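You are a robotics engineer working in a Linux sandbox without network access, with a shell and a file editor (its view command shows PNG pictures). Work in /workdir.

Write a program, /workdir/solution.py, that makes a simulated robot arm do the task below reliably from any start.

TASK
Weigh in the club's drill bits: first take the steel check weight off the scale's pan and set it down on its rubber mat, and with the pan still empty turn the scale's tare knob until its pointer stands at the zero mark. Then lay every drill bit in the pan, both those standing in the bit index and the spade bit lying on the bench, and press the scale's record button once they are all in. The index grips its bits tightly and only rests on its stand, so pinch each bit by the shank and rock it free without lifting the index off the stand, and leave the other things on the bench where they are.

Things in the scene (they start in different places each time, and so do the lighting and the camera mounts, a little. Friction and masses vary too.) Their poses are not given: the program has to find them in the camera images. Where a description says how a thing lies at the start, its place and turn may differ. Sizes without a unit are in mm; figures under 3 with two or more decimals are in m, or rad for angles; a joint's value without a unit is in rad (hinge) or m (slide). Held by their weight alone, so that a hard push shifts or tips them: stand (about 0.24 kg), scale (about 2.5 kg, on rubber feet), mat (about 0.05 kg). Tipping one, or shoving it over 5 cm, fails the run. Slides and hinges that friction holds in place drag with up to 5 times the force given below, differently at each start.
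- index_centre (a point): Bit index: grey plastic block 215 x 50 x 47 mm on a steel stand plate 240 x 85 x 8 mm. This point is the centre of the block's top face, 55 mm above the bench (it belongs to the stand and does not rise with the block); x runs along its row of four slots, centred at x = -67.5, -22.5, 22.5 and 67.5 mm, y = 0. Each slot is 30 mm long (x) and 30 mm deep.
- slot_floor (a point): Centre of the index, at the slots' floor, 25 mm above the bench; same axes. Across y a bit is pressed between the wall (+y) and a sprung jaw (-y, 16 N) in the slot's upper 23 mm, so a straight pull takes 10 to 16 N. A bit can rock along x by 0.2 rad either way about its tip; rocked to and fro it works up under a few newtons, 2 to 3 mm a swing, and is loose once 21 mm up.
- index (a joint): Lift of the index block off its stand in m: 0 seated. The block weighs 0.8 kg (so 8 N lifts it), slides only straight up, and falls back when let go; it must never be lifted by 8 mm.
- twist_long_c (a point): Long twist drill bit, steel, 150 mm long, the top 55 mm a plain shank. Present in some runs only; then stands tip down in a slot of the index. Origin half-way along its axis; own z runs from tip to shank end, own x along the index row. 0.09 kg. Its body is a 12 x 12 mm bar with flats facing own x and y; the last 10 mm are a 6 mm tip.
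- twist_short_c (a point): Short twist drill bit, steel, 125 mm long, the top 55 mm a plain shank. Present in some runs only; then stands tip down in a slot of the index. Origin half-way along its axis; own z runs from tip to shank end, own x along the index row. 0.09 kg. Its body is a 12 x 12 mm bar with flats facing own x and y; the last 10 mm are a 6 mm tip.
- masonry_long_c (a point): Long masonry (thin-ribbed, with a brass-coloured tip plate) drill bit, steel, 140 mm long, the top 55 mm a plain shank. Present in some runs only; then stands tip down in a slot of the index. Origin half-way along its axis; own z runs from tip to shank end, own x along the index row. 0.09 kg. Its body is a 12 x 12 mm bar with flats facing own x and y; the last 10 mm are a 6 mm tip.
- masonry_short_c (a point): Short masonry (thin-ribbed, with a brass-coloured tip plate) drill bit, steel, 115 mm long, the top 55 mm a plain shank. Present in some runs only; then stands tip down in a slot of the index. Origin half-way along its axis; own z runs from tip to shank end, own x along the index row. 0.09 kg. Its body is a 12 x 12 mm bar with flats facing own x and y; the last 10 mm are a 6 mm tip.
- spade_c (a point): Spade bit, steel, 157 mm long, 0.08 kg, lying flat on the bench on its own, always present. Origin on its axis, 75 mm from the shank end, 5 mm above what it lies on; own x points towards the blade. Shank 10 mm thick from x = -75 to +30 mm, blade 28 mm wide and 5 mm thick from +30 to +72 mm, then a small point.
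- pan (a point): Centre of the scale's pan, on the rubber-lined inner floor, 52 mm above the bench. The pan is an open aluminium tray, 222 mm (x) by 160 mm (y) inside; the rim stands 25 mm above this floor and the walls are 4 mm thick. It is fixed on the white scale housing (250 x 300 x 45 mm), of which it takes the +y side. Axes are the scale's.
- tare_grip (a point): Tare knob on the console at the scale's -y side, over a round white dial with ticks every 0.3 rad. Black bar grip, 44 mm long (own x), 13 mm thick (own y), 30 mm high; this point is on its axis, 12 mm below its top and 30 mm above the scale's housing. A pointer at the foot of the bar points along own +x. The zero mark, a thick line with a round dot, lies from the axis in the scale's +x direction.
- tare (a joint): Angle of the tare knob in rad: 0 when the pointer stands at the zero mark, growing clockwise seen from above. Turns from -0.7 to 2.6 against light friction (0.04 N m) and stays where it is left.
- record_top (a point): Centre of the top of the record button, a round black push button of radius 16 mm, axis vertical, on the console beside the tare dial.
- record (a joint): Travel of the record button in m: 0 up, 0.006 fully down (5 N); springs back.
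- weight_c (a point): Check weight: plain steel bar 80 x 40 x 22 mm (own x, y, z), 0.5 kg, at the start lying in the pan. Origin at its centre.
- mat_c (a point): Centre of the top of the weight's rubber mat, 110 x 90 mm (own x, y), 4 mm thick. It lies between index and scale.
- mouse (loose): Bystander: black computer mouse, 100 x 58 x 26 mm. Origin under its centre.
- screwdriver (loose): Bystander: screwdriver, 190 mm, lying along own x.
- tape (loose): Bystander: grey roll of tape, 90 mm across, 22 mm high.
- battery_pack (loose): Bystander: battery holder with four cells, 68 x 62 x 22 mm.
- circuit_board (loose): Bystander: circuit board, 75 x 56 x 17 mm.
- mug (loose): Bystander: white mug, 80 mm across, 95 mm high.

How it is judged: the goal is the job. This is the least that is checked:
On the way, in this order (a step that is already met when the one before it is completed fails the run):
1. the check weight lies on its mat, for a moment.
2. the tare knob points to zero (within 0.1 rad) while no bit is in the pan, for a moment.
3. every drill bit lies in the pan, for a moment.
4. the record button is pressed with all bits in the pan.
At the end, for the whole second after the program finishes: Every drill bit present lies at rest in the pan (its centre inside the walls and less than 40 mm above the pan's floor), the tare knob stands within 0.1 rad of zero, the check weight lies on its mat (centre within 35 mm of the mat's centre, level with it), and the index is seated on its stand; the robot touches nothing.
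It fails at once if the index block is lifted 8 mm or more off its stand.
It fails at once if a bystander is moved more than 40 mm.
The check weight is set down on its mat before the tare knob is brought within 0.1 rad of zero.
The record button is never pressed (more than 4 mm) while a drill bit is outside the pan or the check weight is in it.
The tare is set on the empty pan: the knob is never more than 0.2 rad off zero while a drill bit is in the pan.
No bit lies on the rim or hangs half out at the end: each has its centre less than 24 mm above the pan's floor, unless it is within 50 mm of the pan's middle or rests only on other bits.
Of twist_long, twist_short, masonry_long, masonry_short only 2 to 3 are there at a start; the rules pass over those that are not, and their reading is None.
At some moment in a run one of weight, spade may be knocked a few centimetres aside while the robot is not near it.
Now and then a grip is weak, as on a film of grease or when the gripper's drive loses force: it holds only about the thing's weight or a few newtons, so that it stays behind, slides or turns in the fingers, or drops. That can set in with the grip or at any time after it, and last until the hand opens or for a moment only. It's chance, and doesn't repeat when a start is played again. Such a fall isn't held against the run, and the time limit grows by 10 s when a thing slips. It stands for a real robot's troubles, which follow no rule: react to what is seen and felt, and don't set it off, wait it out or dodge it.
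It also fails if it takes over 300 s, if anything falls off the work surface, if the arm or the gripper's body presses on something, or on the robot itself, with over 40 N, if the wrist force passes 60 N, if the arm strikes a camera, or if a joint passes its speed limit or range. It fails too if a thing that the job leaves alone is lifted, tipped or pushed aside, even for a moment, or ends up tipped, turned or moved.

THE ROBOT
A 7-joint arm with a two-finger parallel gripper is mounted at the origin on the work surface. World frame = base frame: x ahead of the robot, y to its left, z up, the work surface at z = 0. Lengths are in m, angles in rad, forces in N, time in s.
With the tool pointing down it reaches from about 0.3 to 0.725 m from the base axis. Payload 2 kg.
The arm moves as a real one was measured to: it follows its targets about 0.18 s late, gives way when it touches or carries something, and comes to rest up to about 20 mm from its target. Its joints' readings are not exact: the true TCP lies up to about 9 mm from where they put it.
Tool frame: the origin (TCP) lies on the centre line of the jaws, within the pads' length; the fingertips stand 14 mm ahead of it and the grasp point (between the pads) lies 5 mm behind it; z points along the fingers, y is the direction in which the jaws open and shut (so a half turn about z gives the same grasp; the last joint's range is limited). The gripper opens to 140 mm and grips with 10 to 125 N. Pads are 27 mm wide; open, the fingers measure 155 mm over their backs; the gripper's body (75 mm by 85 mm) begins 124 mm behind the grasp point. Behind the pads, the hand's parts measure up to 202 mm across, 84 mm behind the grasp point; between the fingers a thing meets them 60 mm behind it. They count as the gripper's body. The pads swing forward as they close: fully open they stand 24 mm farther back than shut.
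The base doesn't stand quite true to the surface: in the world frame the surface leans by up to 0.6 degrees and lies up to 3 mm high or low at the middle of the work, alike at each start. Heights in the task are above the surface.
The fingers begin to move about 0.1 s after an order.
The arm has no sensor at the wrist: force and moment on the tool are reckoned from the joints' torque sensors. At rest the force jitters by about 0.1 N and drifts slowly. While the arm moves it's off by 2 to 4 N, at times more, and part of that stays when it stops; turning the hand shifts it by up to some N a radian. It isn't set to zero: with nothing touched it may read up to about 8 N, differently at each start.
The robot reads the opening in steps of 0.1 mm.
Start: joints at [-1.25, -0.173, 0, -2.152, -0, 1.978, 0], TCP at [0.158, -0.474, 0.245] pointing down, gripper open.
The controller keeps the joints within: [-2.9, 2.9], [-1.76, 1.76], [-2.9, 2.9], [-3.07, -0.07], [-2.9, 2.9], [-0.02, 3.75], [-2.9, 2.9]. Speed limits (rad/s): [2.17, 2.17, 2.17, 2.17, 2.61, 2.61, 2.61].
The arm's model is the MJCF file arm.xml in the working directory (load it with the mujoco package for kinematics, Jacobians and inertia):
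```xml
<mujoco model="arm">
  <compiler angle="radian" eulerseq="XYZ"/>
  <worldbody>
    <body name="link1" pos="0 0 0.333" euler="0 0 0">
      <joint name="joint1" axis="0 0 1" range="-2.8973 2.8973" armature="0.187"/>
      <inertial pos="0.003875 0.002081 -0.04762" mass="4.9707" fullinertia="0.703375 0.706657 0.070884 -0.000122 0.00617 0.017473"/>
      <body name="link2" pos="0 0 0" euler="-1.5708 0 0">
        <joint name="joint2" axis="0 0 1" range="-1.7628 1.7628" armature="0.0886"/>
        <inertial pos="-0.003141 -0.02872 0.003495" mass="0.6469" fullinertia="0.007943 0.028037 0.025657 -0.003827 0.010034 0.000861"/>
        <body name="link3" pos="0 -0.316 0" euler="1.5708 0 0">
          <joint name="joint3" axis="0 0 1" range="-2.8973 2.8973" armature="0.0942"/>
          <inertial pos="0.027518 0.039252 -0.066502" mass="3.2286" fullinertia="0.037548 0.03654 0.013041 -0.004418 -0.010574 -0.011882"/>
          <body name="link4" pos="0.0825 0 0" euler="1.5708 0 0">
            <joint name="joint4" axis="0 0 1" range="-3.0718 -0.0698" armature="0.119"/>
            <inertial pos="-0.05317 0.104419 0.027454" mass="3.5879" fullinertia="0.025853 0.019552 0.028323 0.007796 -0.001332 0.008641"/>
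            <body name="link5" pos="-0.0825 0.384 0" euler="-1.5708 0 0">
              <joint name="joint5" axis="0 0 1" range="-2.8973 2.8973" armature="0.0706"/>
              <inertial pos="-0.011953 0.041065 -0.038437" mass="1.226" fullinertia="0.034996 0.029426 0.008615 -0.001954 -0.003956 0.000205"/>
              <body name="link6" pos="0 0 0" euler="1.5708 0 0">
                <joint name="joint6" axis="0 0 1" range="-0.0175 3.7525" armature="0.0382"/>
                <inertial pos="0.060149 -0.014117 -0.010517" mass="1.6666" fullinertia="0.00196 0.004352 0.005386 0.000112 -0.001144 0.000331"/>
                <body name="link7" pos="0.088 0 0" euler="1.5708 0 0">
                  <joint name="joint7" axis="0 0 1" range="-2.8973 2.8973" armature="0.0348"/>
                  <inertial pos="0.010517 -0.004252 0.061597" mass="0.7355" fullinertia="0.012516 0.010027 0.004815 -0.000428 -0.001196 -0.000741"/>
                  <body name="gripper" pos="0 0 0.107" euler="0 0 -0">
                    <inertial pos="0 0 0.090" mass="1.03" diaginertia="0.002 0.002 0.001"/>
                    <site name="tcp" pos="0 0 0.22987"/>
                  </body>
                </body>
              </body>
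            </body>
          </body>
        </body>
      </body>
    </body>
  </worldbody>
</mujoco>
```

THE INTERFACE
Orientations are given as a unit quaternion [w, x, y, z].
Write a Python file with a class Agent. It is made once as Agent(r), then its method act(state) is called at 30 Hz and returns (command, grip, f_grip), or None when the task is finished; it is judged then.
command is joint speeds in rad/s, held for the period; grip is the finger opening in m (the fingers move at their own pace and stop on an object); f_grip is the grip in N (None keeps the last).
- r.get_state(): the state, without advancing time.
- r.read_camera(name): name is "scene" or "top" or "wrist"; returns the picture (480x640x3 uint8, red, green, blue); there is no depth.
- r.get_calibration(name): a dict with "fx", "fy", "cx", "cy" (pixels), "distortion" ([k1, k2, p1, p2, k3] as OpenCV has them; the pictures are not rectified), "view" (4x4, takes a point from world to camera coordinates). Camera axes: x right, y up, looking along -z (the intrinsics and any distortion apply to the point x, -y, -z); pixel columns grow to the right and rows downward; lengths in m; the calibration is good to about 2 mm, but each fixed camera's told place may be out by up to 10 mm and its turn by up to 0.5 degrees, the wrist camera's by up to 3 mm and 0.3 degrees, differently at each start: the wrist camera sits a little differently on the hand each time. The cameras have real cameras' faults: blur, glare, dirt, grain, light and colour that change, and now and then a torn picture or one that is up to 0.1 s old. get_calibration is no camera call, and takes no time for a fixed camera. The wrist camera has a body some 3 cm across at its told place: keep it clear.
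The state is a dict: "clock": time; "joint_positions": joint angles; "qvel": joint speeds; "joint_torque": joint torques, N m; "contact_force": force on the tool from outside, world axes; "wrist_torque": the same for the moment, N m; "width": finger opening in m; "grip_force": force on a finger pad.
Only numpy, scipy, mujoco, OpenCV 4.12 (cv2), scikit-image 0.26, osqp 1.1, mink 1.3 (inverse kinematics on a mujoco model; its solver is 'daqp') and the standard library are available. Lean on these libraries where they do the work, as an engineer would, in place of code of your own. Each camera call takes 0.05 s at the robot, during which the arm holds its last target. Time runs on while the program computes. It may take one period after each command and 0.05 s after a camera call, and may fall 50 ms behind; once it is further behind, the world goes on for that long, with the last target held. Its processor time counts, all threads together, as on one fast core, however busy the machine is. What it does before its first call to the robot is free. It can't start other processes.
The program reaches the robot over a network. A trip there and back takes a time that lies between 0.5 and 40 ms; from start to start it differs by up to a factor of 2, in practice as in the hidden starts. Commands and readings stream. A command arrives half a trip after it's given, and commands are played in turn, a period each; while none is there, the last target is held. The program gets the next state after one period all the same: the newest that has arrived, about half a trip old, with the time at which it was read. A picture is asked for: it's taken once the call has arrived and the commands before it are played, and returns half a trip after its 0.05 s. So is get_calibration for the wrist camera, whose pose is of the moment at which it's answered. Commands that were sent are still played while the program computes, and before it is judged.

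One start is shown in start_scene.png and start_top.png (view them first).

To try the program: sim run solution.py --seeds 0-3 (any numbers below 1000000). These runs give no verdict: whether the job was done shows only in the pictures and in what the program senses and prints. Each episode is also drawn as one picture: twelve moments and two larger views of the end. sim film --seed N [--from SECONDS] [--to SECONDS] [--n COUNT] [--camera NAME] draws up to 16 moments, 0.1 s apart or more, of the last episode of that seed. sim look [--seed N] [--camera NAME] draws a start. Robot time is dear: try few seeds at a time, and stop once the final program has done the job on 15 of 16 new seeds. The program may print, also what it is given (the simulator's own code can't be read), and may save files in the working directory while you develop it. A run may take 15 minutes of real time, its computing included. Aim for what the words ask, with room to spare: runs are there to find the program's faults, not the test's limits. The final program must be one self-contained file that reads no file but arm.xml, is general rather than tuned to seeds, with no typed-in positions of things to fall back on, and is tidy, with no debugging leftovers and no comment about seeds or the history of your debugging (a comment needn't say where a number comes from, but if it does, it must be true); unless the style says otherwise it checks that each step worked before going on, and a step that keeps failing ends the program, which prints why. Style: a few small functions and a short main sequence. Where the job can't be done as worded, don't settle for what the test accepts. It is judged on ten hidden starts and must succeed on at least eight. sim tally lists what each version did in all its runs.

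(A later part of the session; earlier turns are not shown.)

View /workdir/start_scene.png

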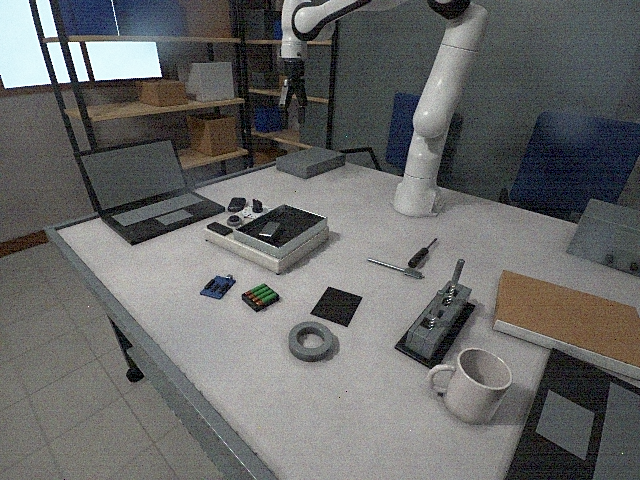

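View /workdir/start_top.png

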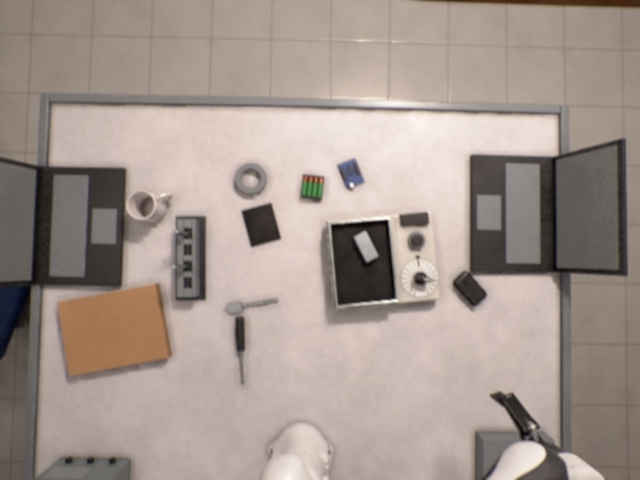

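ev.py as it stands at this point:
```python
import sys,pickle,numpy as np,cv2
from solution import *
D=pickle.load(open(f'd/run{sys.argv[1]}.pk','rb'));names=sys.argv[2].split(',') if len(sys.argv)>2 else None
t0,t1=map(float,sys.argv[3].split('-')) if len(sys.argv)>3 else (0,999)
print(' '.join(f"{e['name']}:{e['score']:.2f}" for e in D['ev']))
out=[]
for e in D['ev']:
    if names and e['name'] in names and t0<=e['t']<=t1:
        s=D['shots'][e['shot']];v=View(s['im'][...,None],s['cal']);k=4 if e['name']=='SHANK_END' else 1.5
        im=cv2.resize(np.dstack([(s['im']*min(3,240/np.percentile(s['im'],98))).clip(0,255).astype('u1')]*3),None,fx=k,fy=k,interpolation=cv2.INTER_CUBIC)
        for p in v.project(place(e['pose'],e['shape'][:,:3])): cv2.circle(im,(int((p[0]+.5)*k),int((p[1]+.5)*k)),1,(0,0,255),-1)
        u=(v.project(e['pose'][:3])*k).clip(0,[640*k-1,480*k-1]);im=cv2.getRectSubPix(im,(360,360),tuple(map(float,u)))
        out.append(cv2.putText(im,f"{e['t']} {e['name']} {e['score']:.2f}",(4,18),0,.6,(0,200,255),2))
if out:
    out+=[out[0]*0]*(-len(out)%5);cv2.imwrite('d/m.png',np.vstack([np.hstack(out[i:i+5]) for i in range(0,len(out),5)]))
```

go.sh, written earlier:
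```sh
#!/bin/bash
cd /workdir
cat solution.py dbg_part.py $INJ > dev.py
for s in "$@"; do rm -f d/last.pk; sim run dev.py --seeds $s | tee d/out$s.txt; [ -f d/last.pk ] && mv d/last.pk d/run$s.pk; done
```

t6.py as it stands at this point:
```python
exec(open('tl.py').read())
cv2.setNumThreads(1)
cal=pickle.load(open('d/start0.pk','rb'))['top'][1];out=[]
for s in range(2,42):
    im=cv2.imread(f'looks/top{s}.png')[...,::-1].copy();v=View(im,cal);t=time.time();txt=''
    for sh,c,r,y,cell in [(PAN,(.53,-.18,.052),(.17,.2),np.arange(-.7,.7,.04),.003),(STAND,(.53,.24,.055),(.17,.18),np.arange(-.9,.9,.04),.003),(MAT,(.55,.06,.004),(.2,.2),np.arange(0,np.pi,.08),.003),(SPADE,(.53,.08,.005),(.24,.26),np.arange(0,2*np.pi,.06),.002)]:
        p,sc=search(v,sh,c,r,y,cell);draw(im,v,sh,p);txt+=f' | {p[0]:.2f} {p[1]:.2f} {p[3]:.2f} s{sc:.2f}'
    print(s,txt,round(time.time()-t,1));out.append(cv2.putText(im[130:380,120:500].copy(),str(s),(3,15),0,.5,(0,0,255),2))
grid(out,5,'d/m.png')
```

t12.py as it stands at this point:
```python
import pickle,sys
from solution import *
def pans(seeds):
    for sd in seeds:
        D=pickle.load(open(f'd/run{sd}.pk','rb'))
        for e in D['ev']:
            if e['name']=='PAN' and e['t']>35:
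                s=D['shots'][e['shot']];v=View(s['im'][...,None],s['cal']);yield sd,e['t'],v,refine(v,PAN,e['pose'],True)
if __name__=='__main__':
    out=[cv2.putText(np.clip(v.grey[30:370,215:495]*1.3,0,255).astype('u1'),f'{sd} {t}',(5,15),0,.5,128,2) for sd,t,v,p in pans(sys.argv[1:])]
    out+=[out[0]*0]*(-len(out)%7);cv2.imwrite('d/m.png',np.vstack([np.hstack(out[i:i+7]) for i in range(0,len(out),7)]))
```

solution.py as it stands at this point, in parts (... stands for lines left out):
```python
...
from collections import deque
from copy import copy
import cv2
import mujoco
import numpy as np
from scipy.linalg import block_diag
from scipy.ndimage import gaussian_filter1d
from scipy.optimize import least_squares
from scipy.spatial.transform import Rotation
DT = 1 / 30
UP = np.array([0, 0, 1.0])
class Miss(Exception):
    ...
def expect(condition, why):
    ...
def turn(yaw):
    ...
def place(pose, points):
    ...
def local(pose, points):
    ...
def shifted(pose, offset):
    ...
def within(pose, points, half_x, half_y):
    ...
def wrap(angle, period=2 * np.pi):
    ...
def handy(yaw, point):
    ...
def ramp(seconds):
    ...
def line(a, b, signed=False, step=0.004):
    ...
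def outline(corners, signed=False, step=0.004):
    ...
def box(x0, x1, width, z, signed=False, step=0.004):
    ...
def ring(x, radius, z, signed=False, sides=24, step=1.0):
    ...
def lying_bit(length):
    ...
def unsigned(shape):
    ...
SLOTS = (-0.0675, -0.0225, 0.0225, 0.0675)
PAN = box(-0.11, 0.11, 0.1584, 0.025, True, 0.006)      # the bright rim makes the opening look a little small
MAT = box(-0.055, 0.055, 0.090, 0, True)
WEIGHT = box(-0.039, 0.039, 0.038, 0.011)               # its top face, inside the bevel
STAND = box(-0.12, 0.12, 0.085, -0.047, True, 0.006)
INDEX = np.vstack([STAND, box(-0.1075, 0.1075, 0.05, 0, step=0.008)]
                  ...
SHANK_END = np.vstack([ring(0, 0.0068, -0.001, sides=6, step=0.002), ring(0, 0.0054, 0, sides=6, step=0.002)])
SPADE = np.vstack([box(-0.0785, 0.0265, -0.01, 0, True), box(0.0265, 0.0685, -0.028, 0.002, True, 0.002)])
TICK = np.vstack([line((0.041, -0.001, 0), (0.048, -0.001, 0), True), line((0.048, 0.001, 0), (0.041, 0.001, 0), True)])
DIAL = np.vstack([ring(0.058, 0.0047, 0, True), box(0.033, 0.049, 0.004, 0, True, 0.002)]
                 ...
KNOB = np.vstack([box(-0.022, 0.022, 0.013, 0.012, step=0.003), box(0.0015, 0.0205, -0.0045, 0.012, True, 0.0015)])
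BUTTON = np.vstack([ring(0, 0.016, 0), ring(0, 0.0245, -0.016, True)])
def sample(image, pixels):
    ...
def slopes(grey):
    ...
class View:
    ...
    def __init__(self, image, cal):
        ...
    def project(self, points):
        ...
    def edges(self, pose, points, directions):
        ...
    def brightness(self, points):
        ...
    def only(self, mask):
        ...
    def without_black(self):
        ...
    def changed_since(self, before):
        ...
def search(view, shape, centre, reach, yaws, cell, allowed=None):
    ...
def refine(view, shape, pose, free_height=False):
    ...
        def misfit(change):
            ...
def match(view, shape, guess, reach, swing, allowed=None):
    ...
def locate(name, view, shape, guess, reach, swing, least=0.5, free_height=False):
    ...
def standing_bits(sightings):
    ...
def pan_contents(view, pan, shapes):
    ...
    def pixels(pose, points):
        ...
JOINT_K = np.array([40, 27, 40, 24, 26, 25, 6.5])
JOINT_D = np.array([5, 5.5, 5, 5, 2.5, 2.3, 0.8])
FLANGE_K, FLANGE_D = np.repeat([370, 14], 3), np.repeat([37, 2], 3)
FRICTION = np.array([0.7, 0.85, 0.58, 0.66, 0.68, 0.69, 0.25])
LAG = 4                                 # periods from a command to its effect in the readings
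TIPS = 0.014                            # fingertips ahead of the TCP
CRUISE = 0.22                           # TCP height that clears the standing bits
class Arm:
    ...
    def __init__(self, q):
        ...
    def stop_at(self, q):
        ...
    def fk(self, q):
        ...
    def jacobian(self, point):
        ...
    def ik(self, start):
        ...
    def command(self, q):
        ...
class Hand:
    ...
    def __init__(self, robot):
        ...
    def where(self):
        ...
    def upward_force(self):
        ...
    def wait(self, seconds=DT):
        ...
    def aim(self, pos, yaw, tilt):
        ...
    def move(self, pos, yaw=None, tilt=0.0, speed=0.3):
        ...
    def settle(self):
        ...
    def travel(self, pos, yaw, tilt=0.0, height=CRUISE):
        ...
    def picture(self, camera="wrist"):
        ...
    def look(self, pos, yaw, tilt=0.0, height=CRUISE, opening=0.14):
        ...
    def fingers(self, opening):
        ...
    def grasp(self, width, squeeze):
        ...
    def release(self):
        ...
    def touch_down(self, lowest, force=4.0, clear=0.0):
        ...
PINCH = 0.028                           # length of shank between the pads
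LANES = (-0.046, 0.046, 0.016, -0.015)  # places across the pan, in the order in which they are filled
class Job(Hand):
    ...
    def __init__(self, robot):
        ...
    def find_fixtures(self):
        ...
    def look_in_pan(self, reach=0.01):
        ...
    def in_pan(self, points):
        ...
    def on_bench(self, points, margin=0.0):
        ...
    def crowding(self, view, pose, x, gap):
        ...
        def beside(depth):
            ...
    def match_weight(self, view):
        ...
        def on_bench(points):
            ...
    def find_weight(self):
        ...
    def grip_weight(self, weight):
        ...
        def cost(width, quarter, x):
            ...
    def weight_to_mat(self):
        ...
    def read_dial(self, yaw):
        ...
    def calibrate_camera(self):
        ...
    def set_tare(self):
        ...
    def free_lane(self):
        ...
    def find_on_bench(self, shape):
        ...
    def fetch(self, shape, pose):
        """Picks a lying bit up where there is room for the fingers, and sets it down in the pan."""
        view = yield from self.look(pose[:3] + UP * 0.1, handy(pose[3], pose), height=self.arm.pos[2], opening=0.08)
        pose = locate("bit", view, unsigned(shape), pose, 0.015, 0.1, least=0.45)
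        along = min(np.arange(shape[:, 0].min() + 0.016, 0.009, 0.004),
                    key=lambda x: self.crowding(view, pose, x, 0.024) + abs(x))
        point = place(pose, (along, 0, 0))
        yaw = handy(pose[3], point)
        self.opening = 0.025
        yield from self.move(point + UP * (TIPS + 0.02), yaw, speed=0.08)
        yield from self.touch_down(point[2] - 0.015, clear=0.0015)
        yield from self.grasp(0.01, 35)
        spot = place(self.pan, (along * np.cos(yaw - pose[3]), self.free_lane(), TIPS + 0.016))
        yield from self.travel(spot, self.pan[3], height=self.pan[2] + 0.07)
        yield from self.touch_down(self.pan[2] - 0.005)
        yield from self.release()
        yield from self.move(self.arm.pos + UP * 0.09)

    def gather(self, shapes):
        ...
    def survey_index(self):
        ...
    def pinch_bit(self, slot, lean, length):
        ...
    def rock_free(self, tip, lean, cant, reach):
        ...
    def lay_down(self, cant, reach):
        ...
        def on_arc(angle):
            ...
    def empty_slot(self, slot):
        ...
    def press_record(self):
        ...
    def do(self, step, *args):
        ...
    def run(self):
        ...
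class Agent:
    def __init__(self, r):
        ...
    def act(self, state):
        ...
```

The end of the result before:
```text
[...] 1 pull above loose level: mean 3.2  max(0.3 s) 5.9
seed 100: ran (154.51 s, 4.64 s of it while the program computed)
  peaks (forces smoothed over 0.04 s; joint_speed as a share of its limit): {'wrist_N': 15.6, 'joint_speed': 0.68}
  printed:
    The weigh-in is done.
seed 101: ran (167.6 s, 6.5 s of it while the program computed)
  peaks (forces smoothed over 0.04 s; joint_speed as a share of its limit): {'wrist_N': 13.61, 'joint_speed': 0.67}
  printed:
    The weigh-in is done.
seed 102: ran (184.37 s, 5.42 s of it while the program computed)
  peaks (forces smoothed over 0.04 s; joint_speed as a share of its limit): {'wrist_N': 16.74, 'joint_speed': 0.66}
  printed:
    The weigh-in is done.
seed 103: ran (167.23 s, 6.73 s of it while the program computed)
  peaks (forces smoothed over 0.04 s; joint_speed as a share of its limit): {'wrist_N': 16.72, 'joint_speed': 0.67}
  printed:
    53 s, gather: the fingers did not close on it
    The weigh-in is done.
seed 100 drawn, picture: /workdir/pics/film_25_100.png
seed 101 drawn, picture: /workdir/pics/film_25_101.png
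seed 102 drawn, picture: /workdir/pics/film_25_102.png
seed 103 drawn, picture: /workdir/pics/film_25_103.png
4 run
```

```bash
cd /workdir; cat > ends.py <<'E'
import sys,glob,cv2,numpy as np,os
o=[]
for s in sys.argv[1:]:
    im=cv2.imread(max(glob.glob(f'pics/film_*_{s}.png'),key=os.path.getmtime))[675:]
    o.append(cv2.putText(np.hstack([im[:,:600],cv2.resize(im[130:355,720:1020],(600,450),interpolation=cv2.INTER_CUBIC)]),s,(500,30),0,.9,(0,0,255),2))
cv2.imwrite('d/m.png',np.vstack(o))
E
python ends.py 100 101 102 103; sim tally | tail -2; sim film --seed 103 --from 48 --to 54 --n 12 --camera wrist
```

View /workdir/d/m.png

```text
version 11, dev.py: 1 runs, on seeds 1; peak wrist force 41 N, highest fall 69 mm, largest shift of a thing to be left alone 10 mm
version 12, solution.py as it stands: 4 runs, on seeds 100-103; peak wrist force 17 N, highest fall 0 mm, largest shift of a thing to be left alone 23 mm
picture: /workdir/pics/part_2_103.png
```

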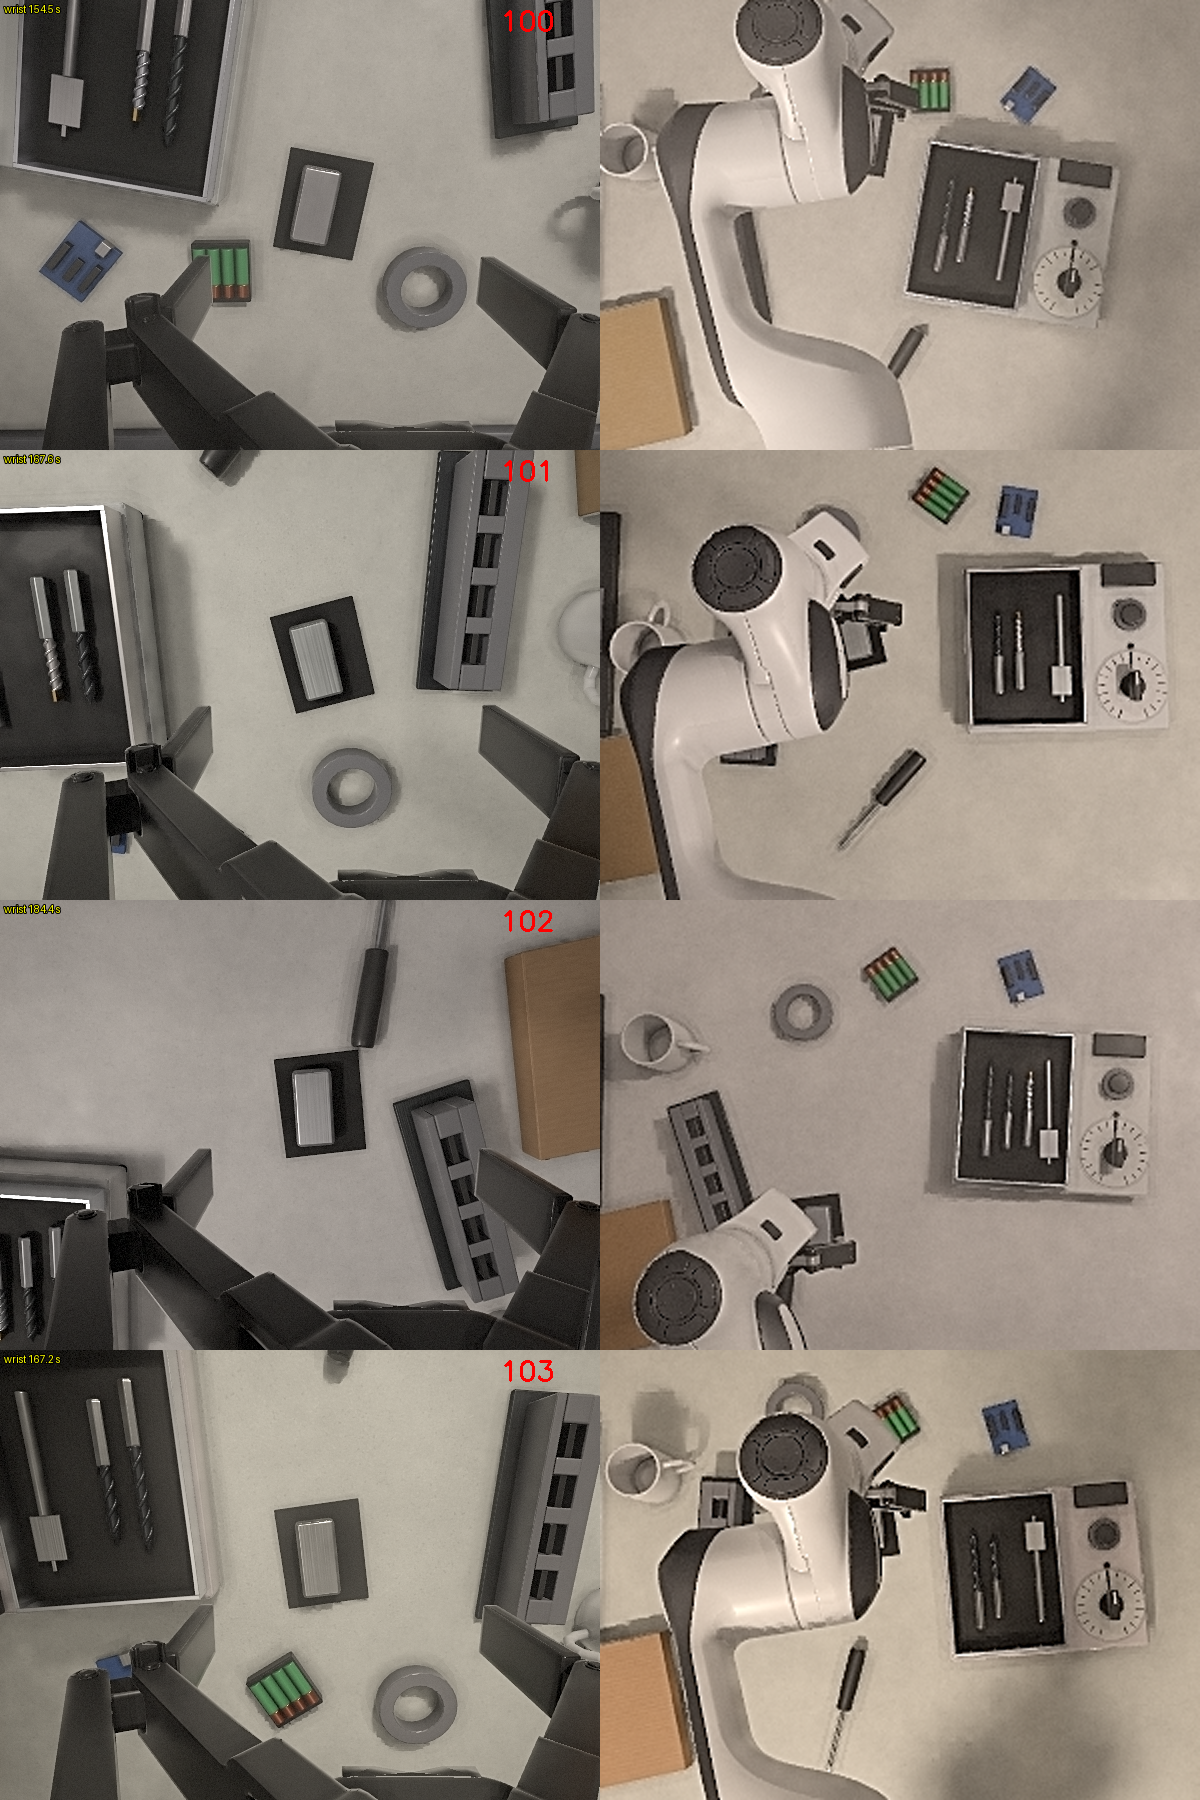

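View /workdir/pics/part_2_103.png

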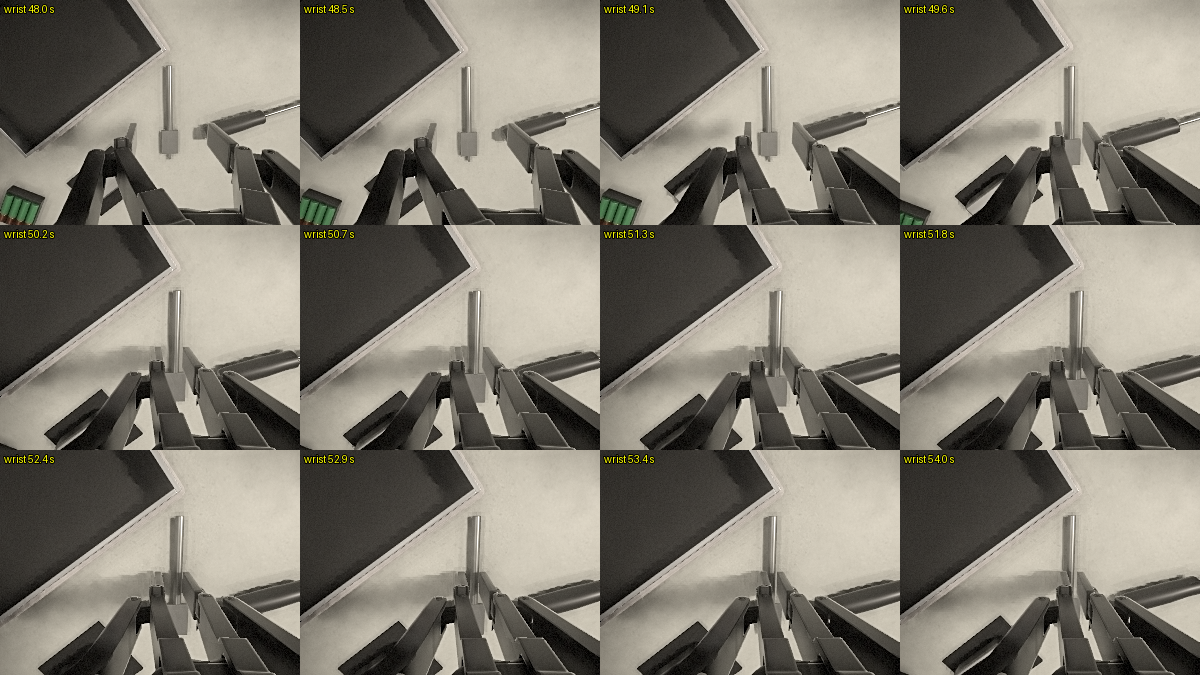

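```bash
cd /workdir; for s in 100 101 102 103; do f=$(sim look --seed $s --camera top | sed 's/picture: //'); mv $f looks/top$s.png; done; cat > cmp.py <<'E'
import sys,glob,cv2,numpy as np,os
o=[]
for s in sys.argv[1:]:
    e=cv2.resize(cv2.imread(max(glob.glob(f'pics/film_*_{s}.png'),key=os.path.getmtime))[675:,600:],(640,480));a=cv2.imread(f'looks/top{s}.png')
    g=[cv2.cvtColor(x,cv2.COLOR_BGR2GRAY)[130:410,110:520].astype('f') for x in (a,e)];g=[(x*190/np.median(x)).clip(0,255).astype('u1') for x in g]
    o.append(cv2.putText(cv2.resize(np.dstack([g[1],g[1],g[0]]),None,fx=2,fy=2,interpolation=cv2.INTER_CUBIC),s,(10,30),0,.9,(0,0,255),2))
o+=[o[0]*0]*(len(o)%2);cv2.imwrite('d/m2.png',np.vstack([np.hstack(o[i:i+2]) for i in range(0,len(o),2)]))
E
python cmp.py 100 101 102 103; ./go.sh 103 | grep -v "read_dial\|pinch_bit"; python pl.py 103 48-55
```

View /workdir/d/m2.png

View /workdir/d/m.png

```text
seed 103: ran (165.49 s, 5.53 s of it while the program computed)
  peaks (forces smoothed over 0.04 s; joint_speed as a share of its limit): {'wrist_N': 18.12, 'joint_speed': 0.67}
  printed:
      10.8 - 11.2 grasp (0.036594, 62.8, array([-0.1071,  1.6705,  1.3601]))
      15.0 - 16.6 touch_down (np.float64(0.0269), 'pan', np.float64(0.0518))
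      4.4 - 18.1 weight_to_mat None
      18.1 - 19.1 weight_to_mat True
      19.1 - 26.6 calibrate_camera [-0.0005  0.0018  0.    ]
      29.8 - 30.2 grasp (0.011172000000000001, 33.0, array([1.5246, 0.5736, 1.0083]))
      26.6 - 34.0 set_tare None
      34.0 - 35.0 set_tare True
      50.0 - 52.1 touch_down (np.float64(0.0222), 'pan', np.float64(0.0515))
    52 s, gather: the fingers did not close on it
      69.1 - 72.3 touch_down (np.float64(0.0126), 'pan', np.float64(0.0514))
      72.3 - 72.6 grasp (0.007638000000000001, 36.1, array([ 0.5285,  0.1682, -0.8888]))
      76.9 - 79.5 touch_down (np.float64(0.0639), 'pan', np.float64(0.0514))
      54.7 - 80.7 gather None
      80.7 - 82.2 gather True
      87.3 bits {-0.0675: (0.01, 0.126), 0.0225: (0.0, 0.152)}
      93.8 - 94.1 grasp (0.010944, 24.0, array([-0.411 ,  1.0395,  0.9154]))
      94.1 - 106.8 rock_free None
      114.2 - 115.7 gather True
      123.0 - 123.3 grasp (0.010830000000000001, 24.2, array([-0.0277,  0.5162,  1.0586]))
      123.3 - 135.9 rock_free None
      143.4 - 144.9 gather True
      150.2 bits {}
      156.1 - 159.1 touch_down (np.float64(0.072), 'pan', np.float64(0.0514))
      150.2 - 159.9 press_record True
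      159.9 - 163.6 weight_to_mat True
    The weigh-in is done.
seed 103 drawn, picture: /workdir/pics/film_26_103.png
1 run
```

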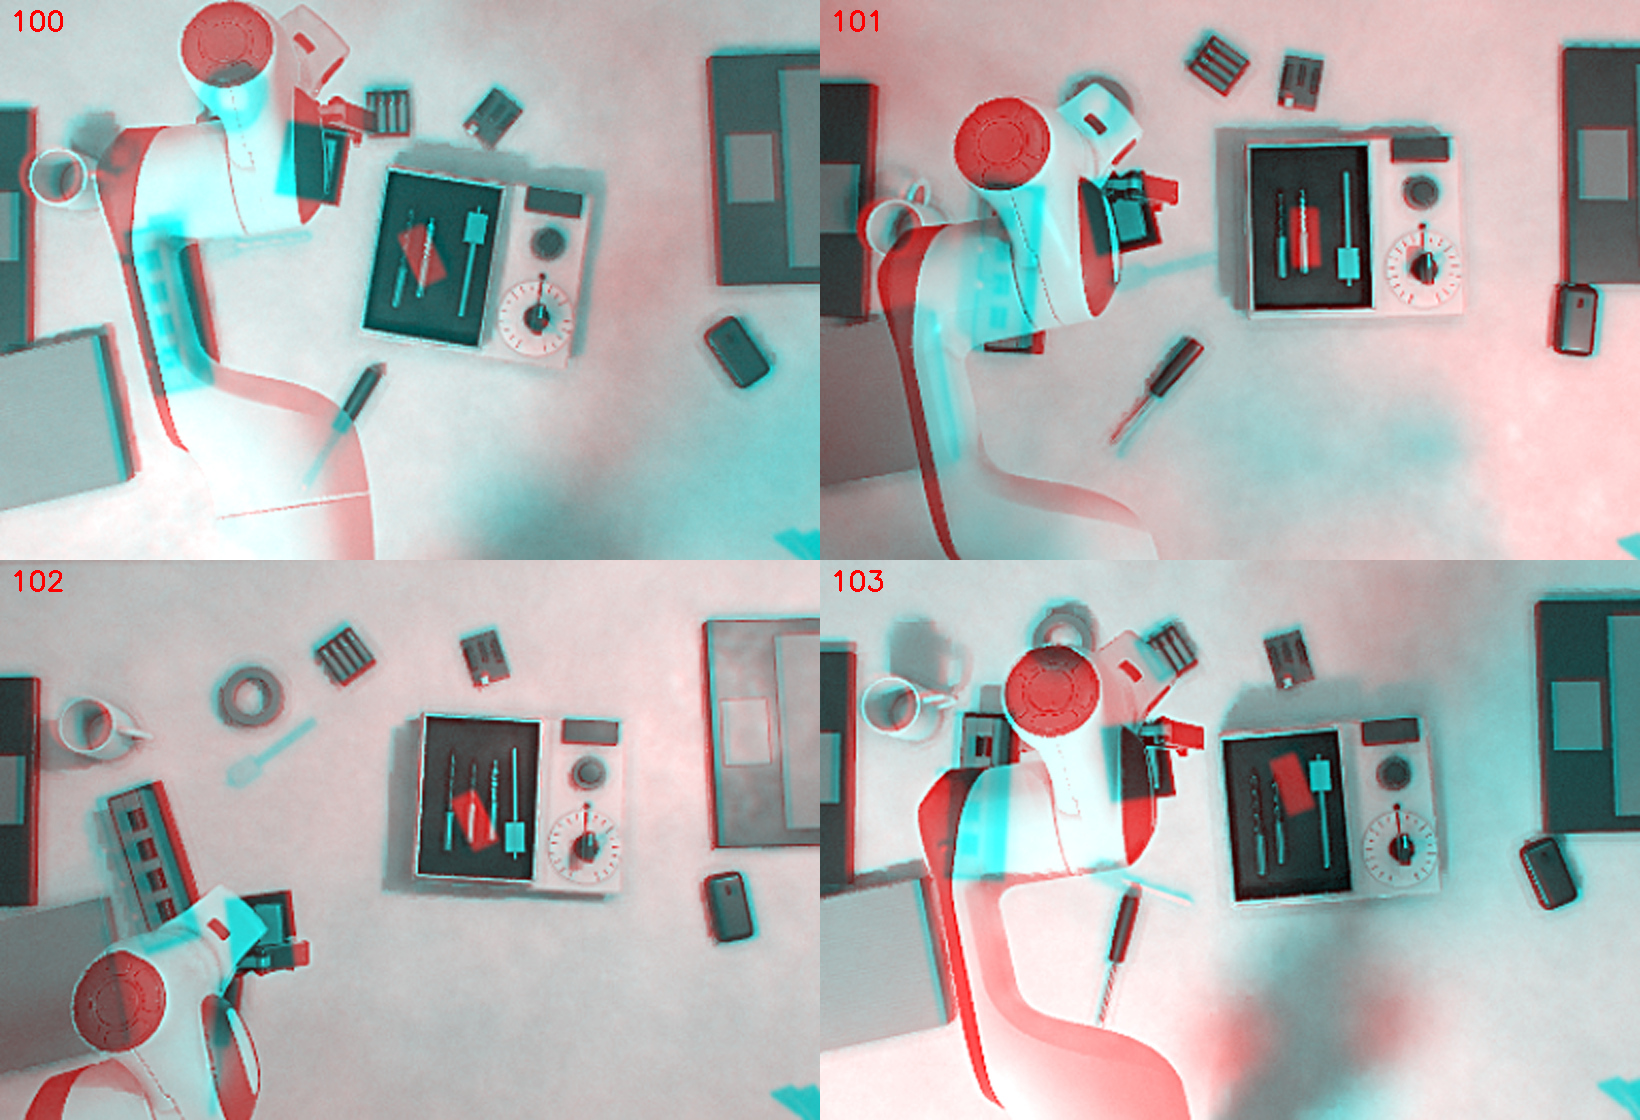

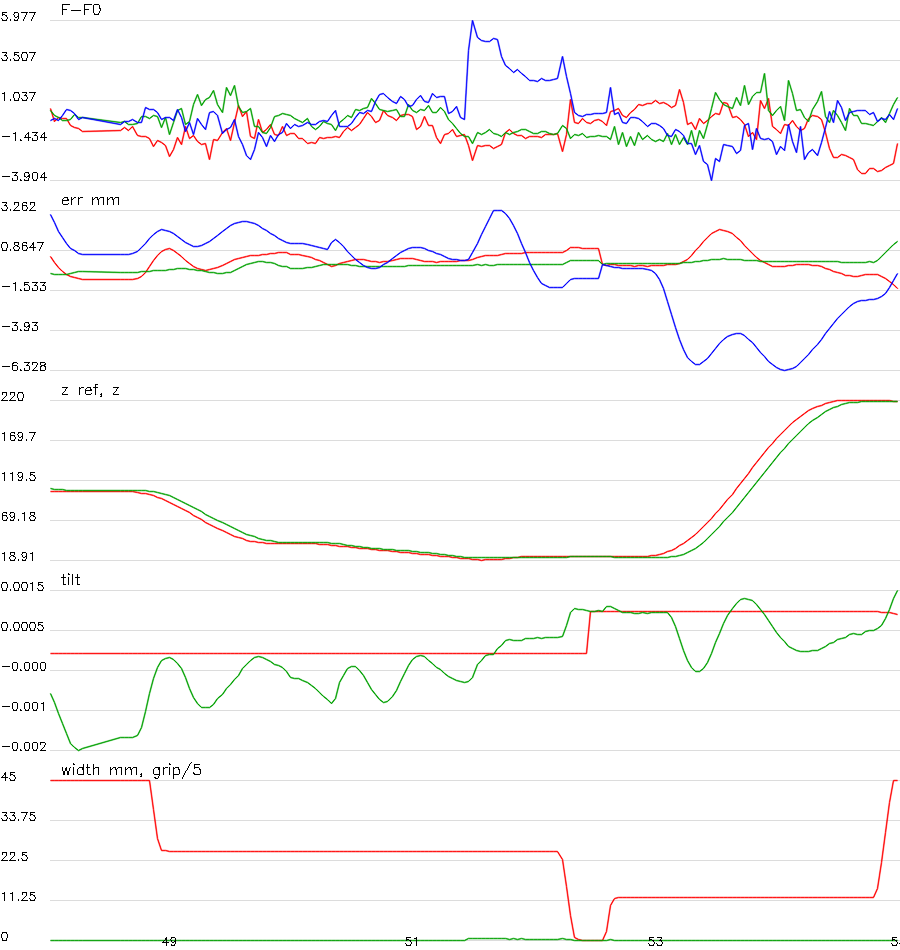

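```bash
cd /workdir; sim tally | tail -2; python ev.py 103 bit 40-70 | tail -0; cp d/m.png d/m2.png; for s in 100 101 102; do sim film --seed $s --camera top --from 0 --to 145 --n 2; done; python - <<'E'
import cv2,glob,os,numpy as np
o=[cv2.imread(max(glob.glob(f'/workdir/pics/part_*_{s}.png'),key=os.path.getmtime)) for s in (100,101,102)];print([x.shape for x in o])
cv2.imwrite('/workdir/d/m.png',np.vstack(o))
E
```

View /workdir/d/m2.png

View /workdir/d/m.png

```text
version 12, solution.py as it stands: 4 runs, on seeds 100-103; peak wrist force 17 N, highest fall 0 mm, largest shift of a thing to be left alone 23 mm
version 13, dev.py: 1 runs, on seeds 103; peak wrist force 18 N, highest fall 0 mm, largest shift of a thing to be left alone 0 mm
picture: /workdir/pics/part_3_100.png
picture: /workdir/pics/part_4_101.png
picture: /workdir/pics/part_5_102.png
[(450, 1200, 3), (450, 1200, 3), (450, 1200, 3)]
Exception ignored on flushing sys.stdout:
BrokenPipeError: [Errno 32] Broken pipe
```

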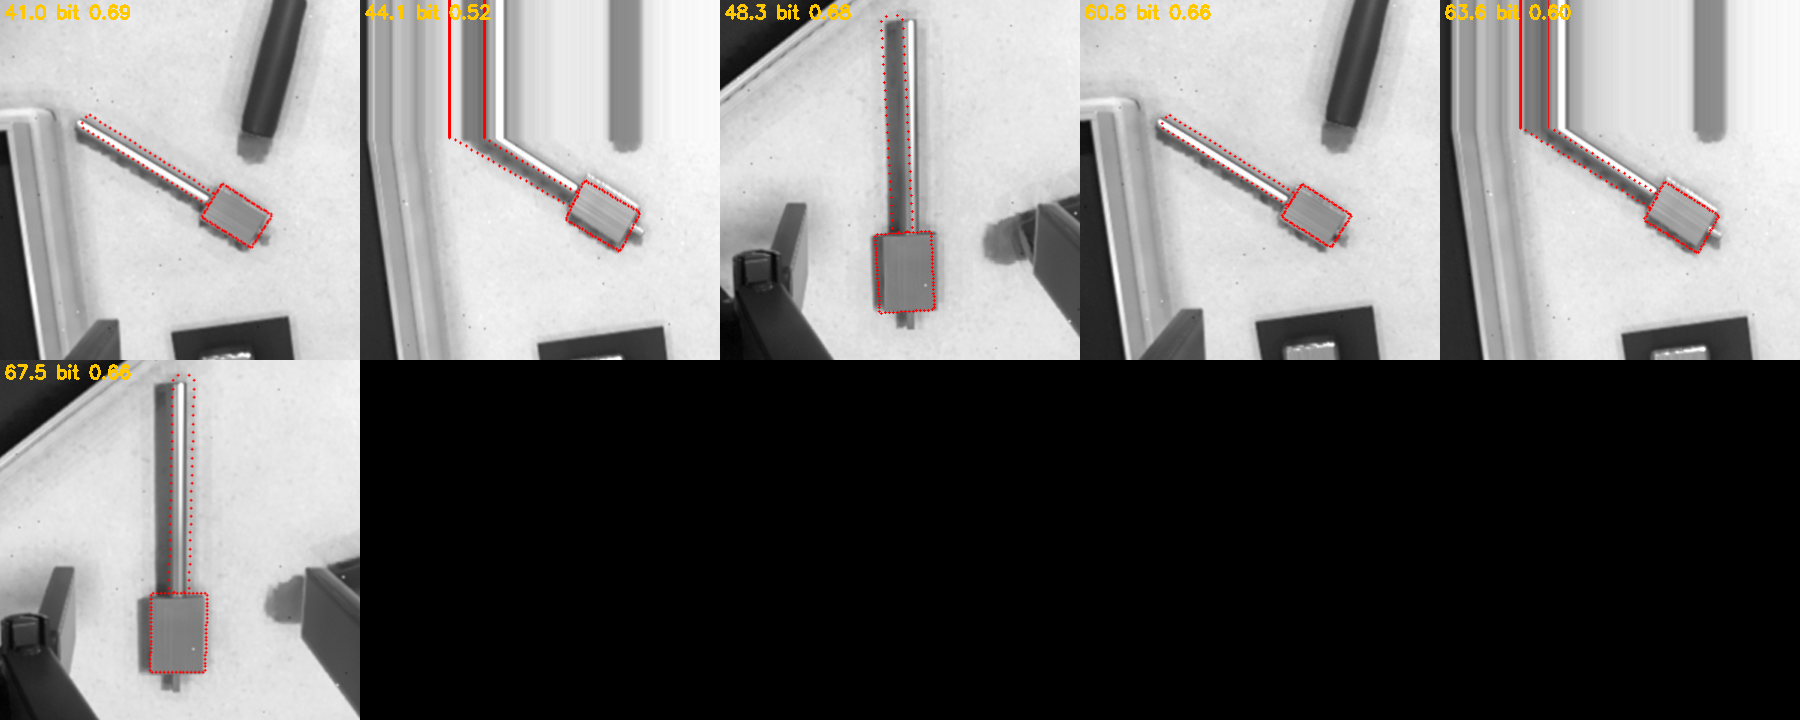

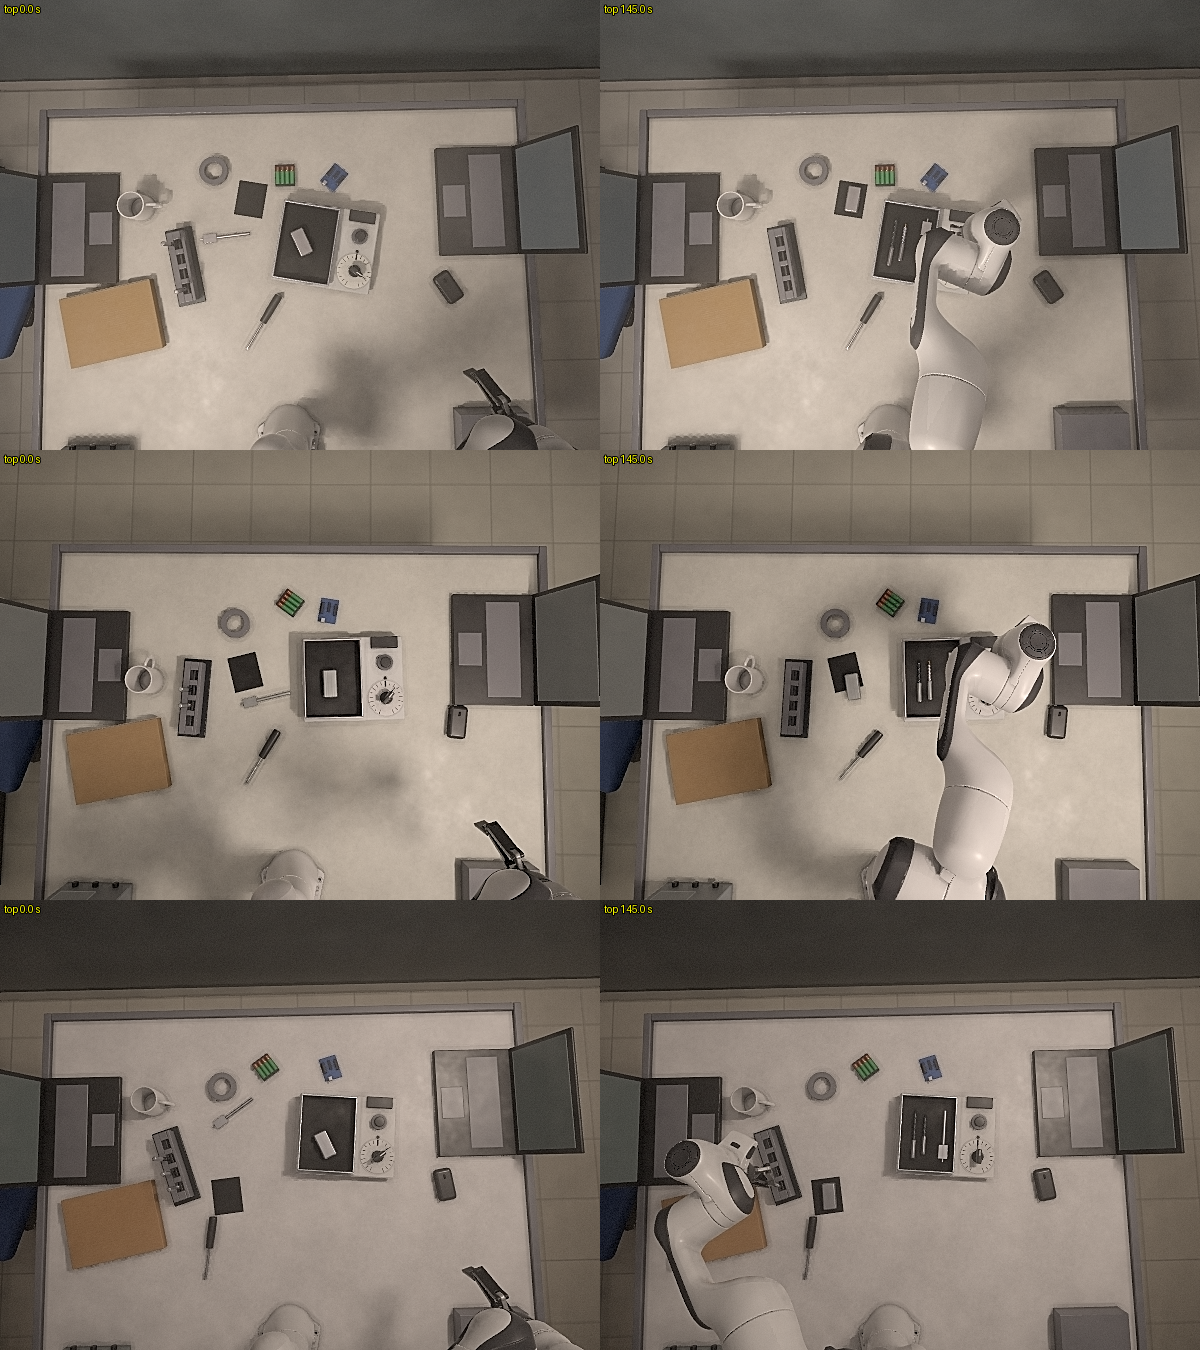

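```bash
cd /workdir; sim film --seed 101 --camera scene --from 20 --to 65 --n 16
```

View /workdir/pics/part_6_101.png

```text
picture: /workdir/pics/part_6_101.png
```

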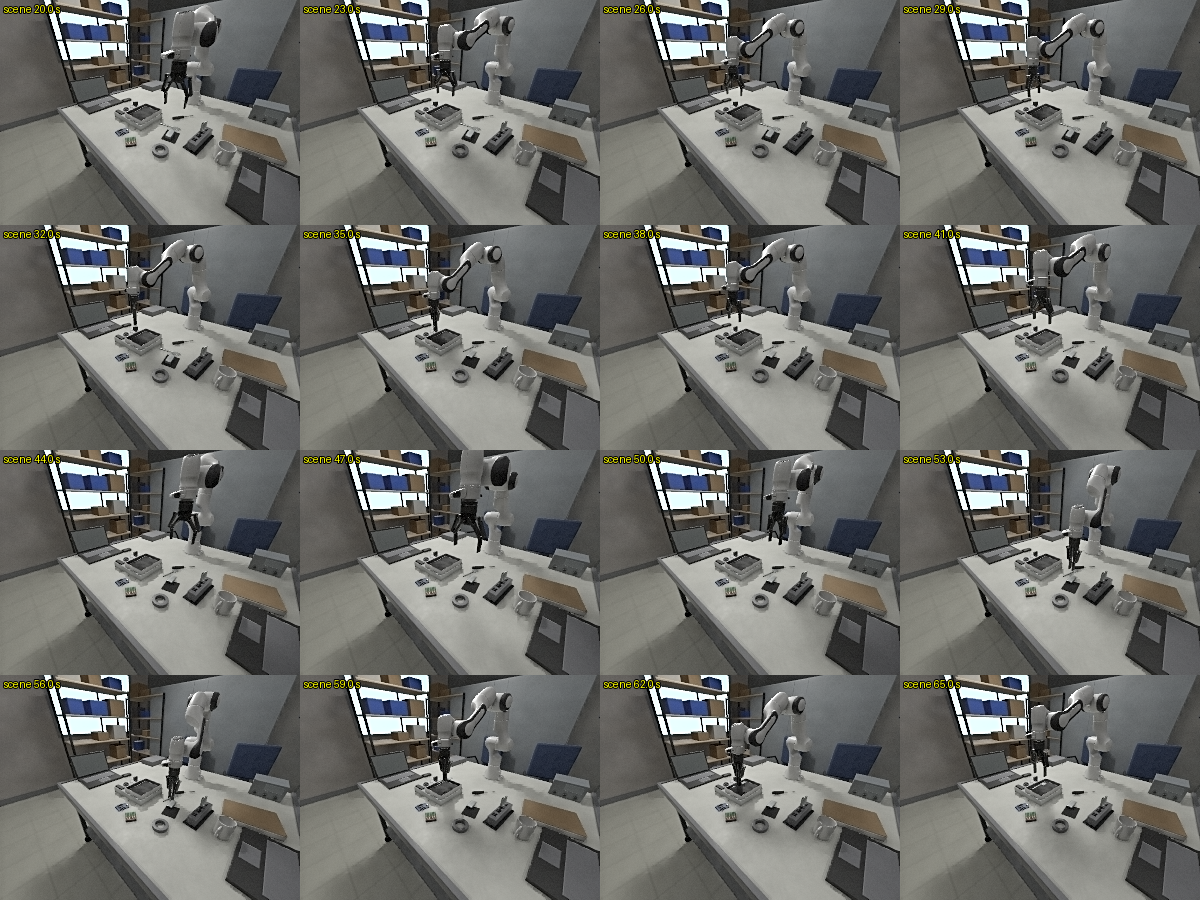

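```bash
cd /workdir; sim film --seed 101 --camera top --from 31 --to 36 --n 2;  sim film --seed 101 --camera top --from 41 --to 66 --n 2; python - <<'E'
import cv2,numpy as np
o=[cv2.imread(f'/workdir/pics/part_{i}_101.png') for i in (7,8)]
cv2.imwrite('/workdir/d/m.png',cv2.resize(np.hstack([x[180:350,200+k:330+k] for x in o for k in (0,600)]),None,fx=3,fy=3,interpolation=cv2.INTER_CUBIC))
E
```

View /workdir/d/m.png

```text
picture: /workdir/pics/part_7_101.png
picture: /workdir/pics/part_8_101.png
```

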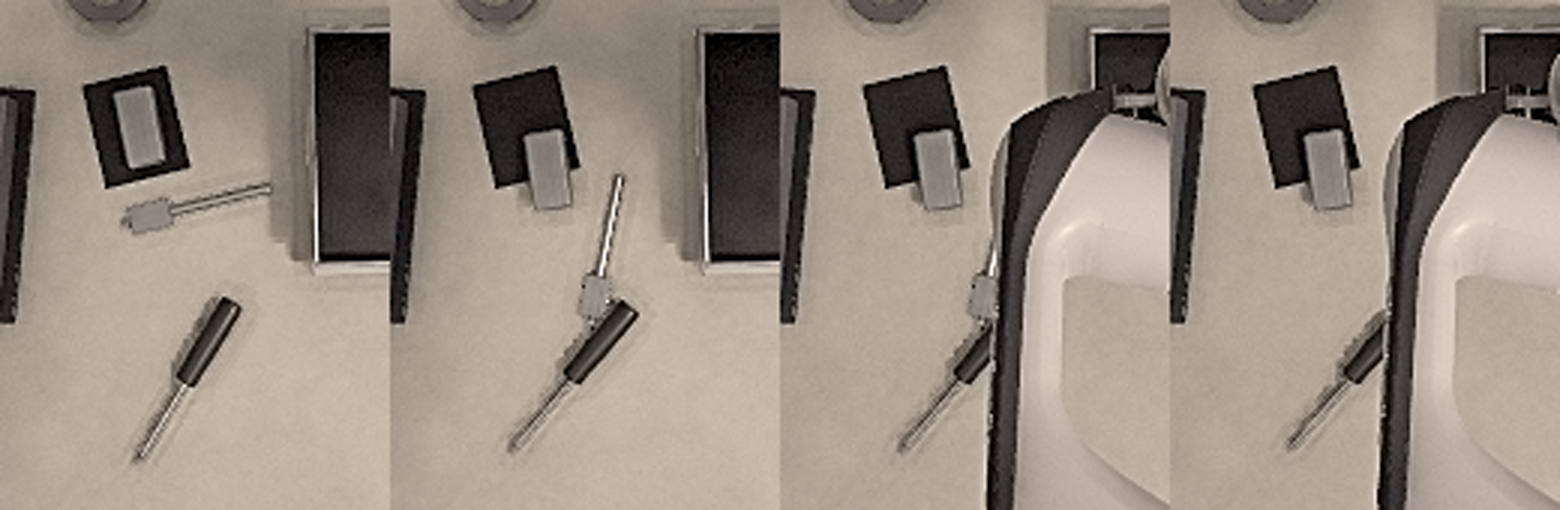

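```bash
cd /workdir; python - <<'E'
s=open('solution.py').read()
a=s.index('        along = min(np.arange(shape');b=s.index('        yield from self.move(point + UP * (TIPS + 0.02)')
s=s[:a]+'''
        def cost(x, gap):               # shadows blur a bit's place, so the wide gap is the better one
            return max(self.crowding(view, pose, x, g) for g in (0.025, gap)) + abs(x) - 2 * gap
        grips = [(x, gap) for x in np.arange(shape[:, 0].min() + 0.016, 0.005, 0.004) for gap in (0.026, 0.04)]
        along, self.opening = min(grips, key=lambda grip: cost(*grip))
        point = place(pose, (along, 0, 0))
        yaw = handy(pose[3], point)
'''+s[b:]
open('solution.py','w').write(s)
E
cat > t16.py <<'E'
import pickle,sys
from solution import *
for sd in (0,23,13,5,9,33,1,103):
    D=pickle.load(open(f'd/run{sd}.pk','rb'));E=D['ev'];j=Job.__new__(Job)
    g=lambda n:next(e['pose'] for e in E if e['name']==n)
    j.pan,j.index,j.mat=g('PAN'),g('INDEX'),g('MAT')
    e=next(e for e in E if len(e['shape'])==len(SPADE) and e['pose'][2]<.02 and np.linalg.norm(e['guess'][:2]-e['pose'][:2])<.022 and e['guess'][3]!=0)
    s=D['shots'][e['shot']];v=View(s['im'][...,None],s['cal']);p=refine(v,unsigned(SPADE),e['pose'])
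    c=lambda x,gap:max(j.crowding(v,p,x,g) for g in (.025,gap))+abs(x)-2*gap
    x,gap=min([(x,gap) for x in np.arange(-.0625,.005,.004) for gap in (.026,.04)],key=lambda g:c(*g));print(sd,round(x,3),gap)
    im=np.dstack([(v.grey*230/np.percentile(v.grey,95)).clip(0,255).astype('u1')]*3)
    for k in (-1,1): cv2.polylines(im,[np.int32(v.project(place(p,[(x+a,k*(gap/2+b),0) for a,b in ((-.0135,0),(.0135,0),(.0135,.0075),(-.0135,.0075))])))],True,(0,0,255))
    globals().setdefault('o',[]).append(im[100:380,230:470])
cv2.imwrite('d/m.png',np.hstack(o))
E
python t16.py
```

View /workdir/d/m.png

```text
0 -0.03 0.04
23 -0.006 0.04
13 -0.002 0.04
5 0.002 0.04
9 -0.062 0.04
33 0.002 0.04
1 0.002 0.04
103 0.002 0.04
```

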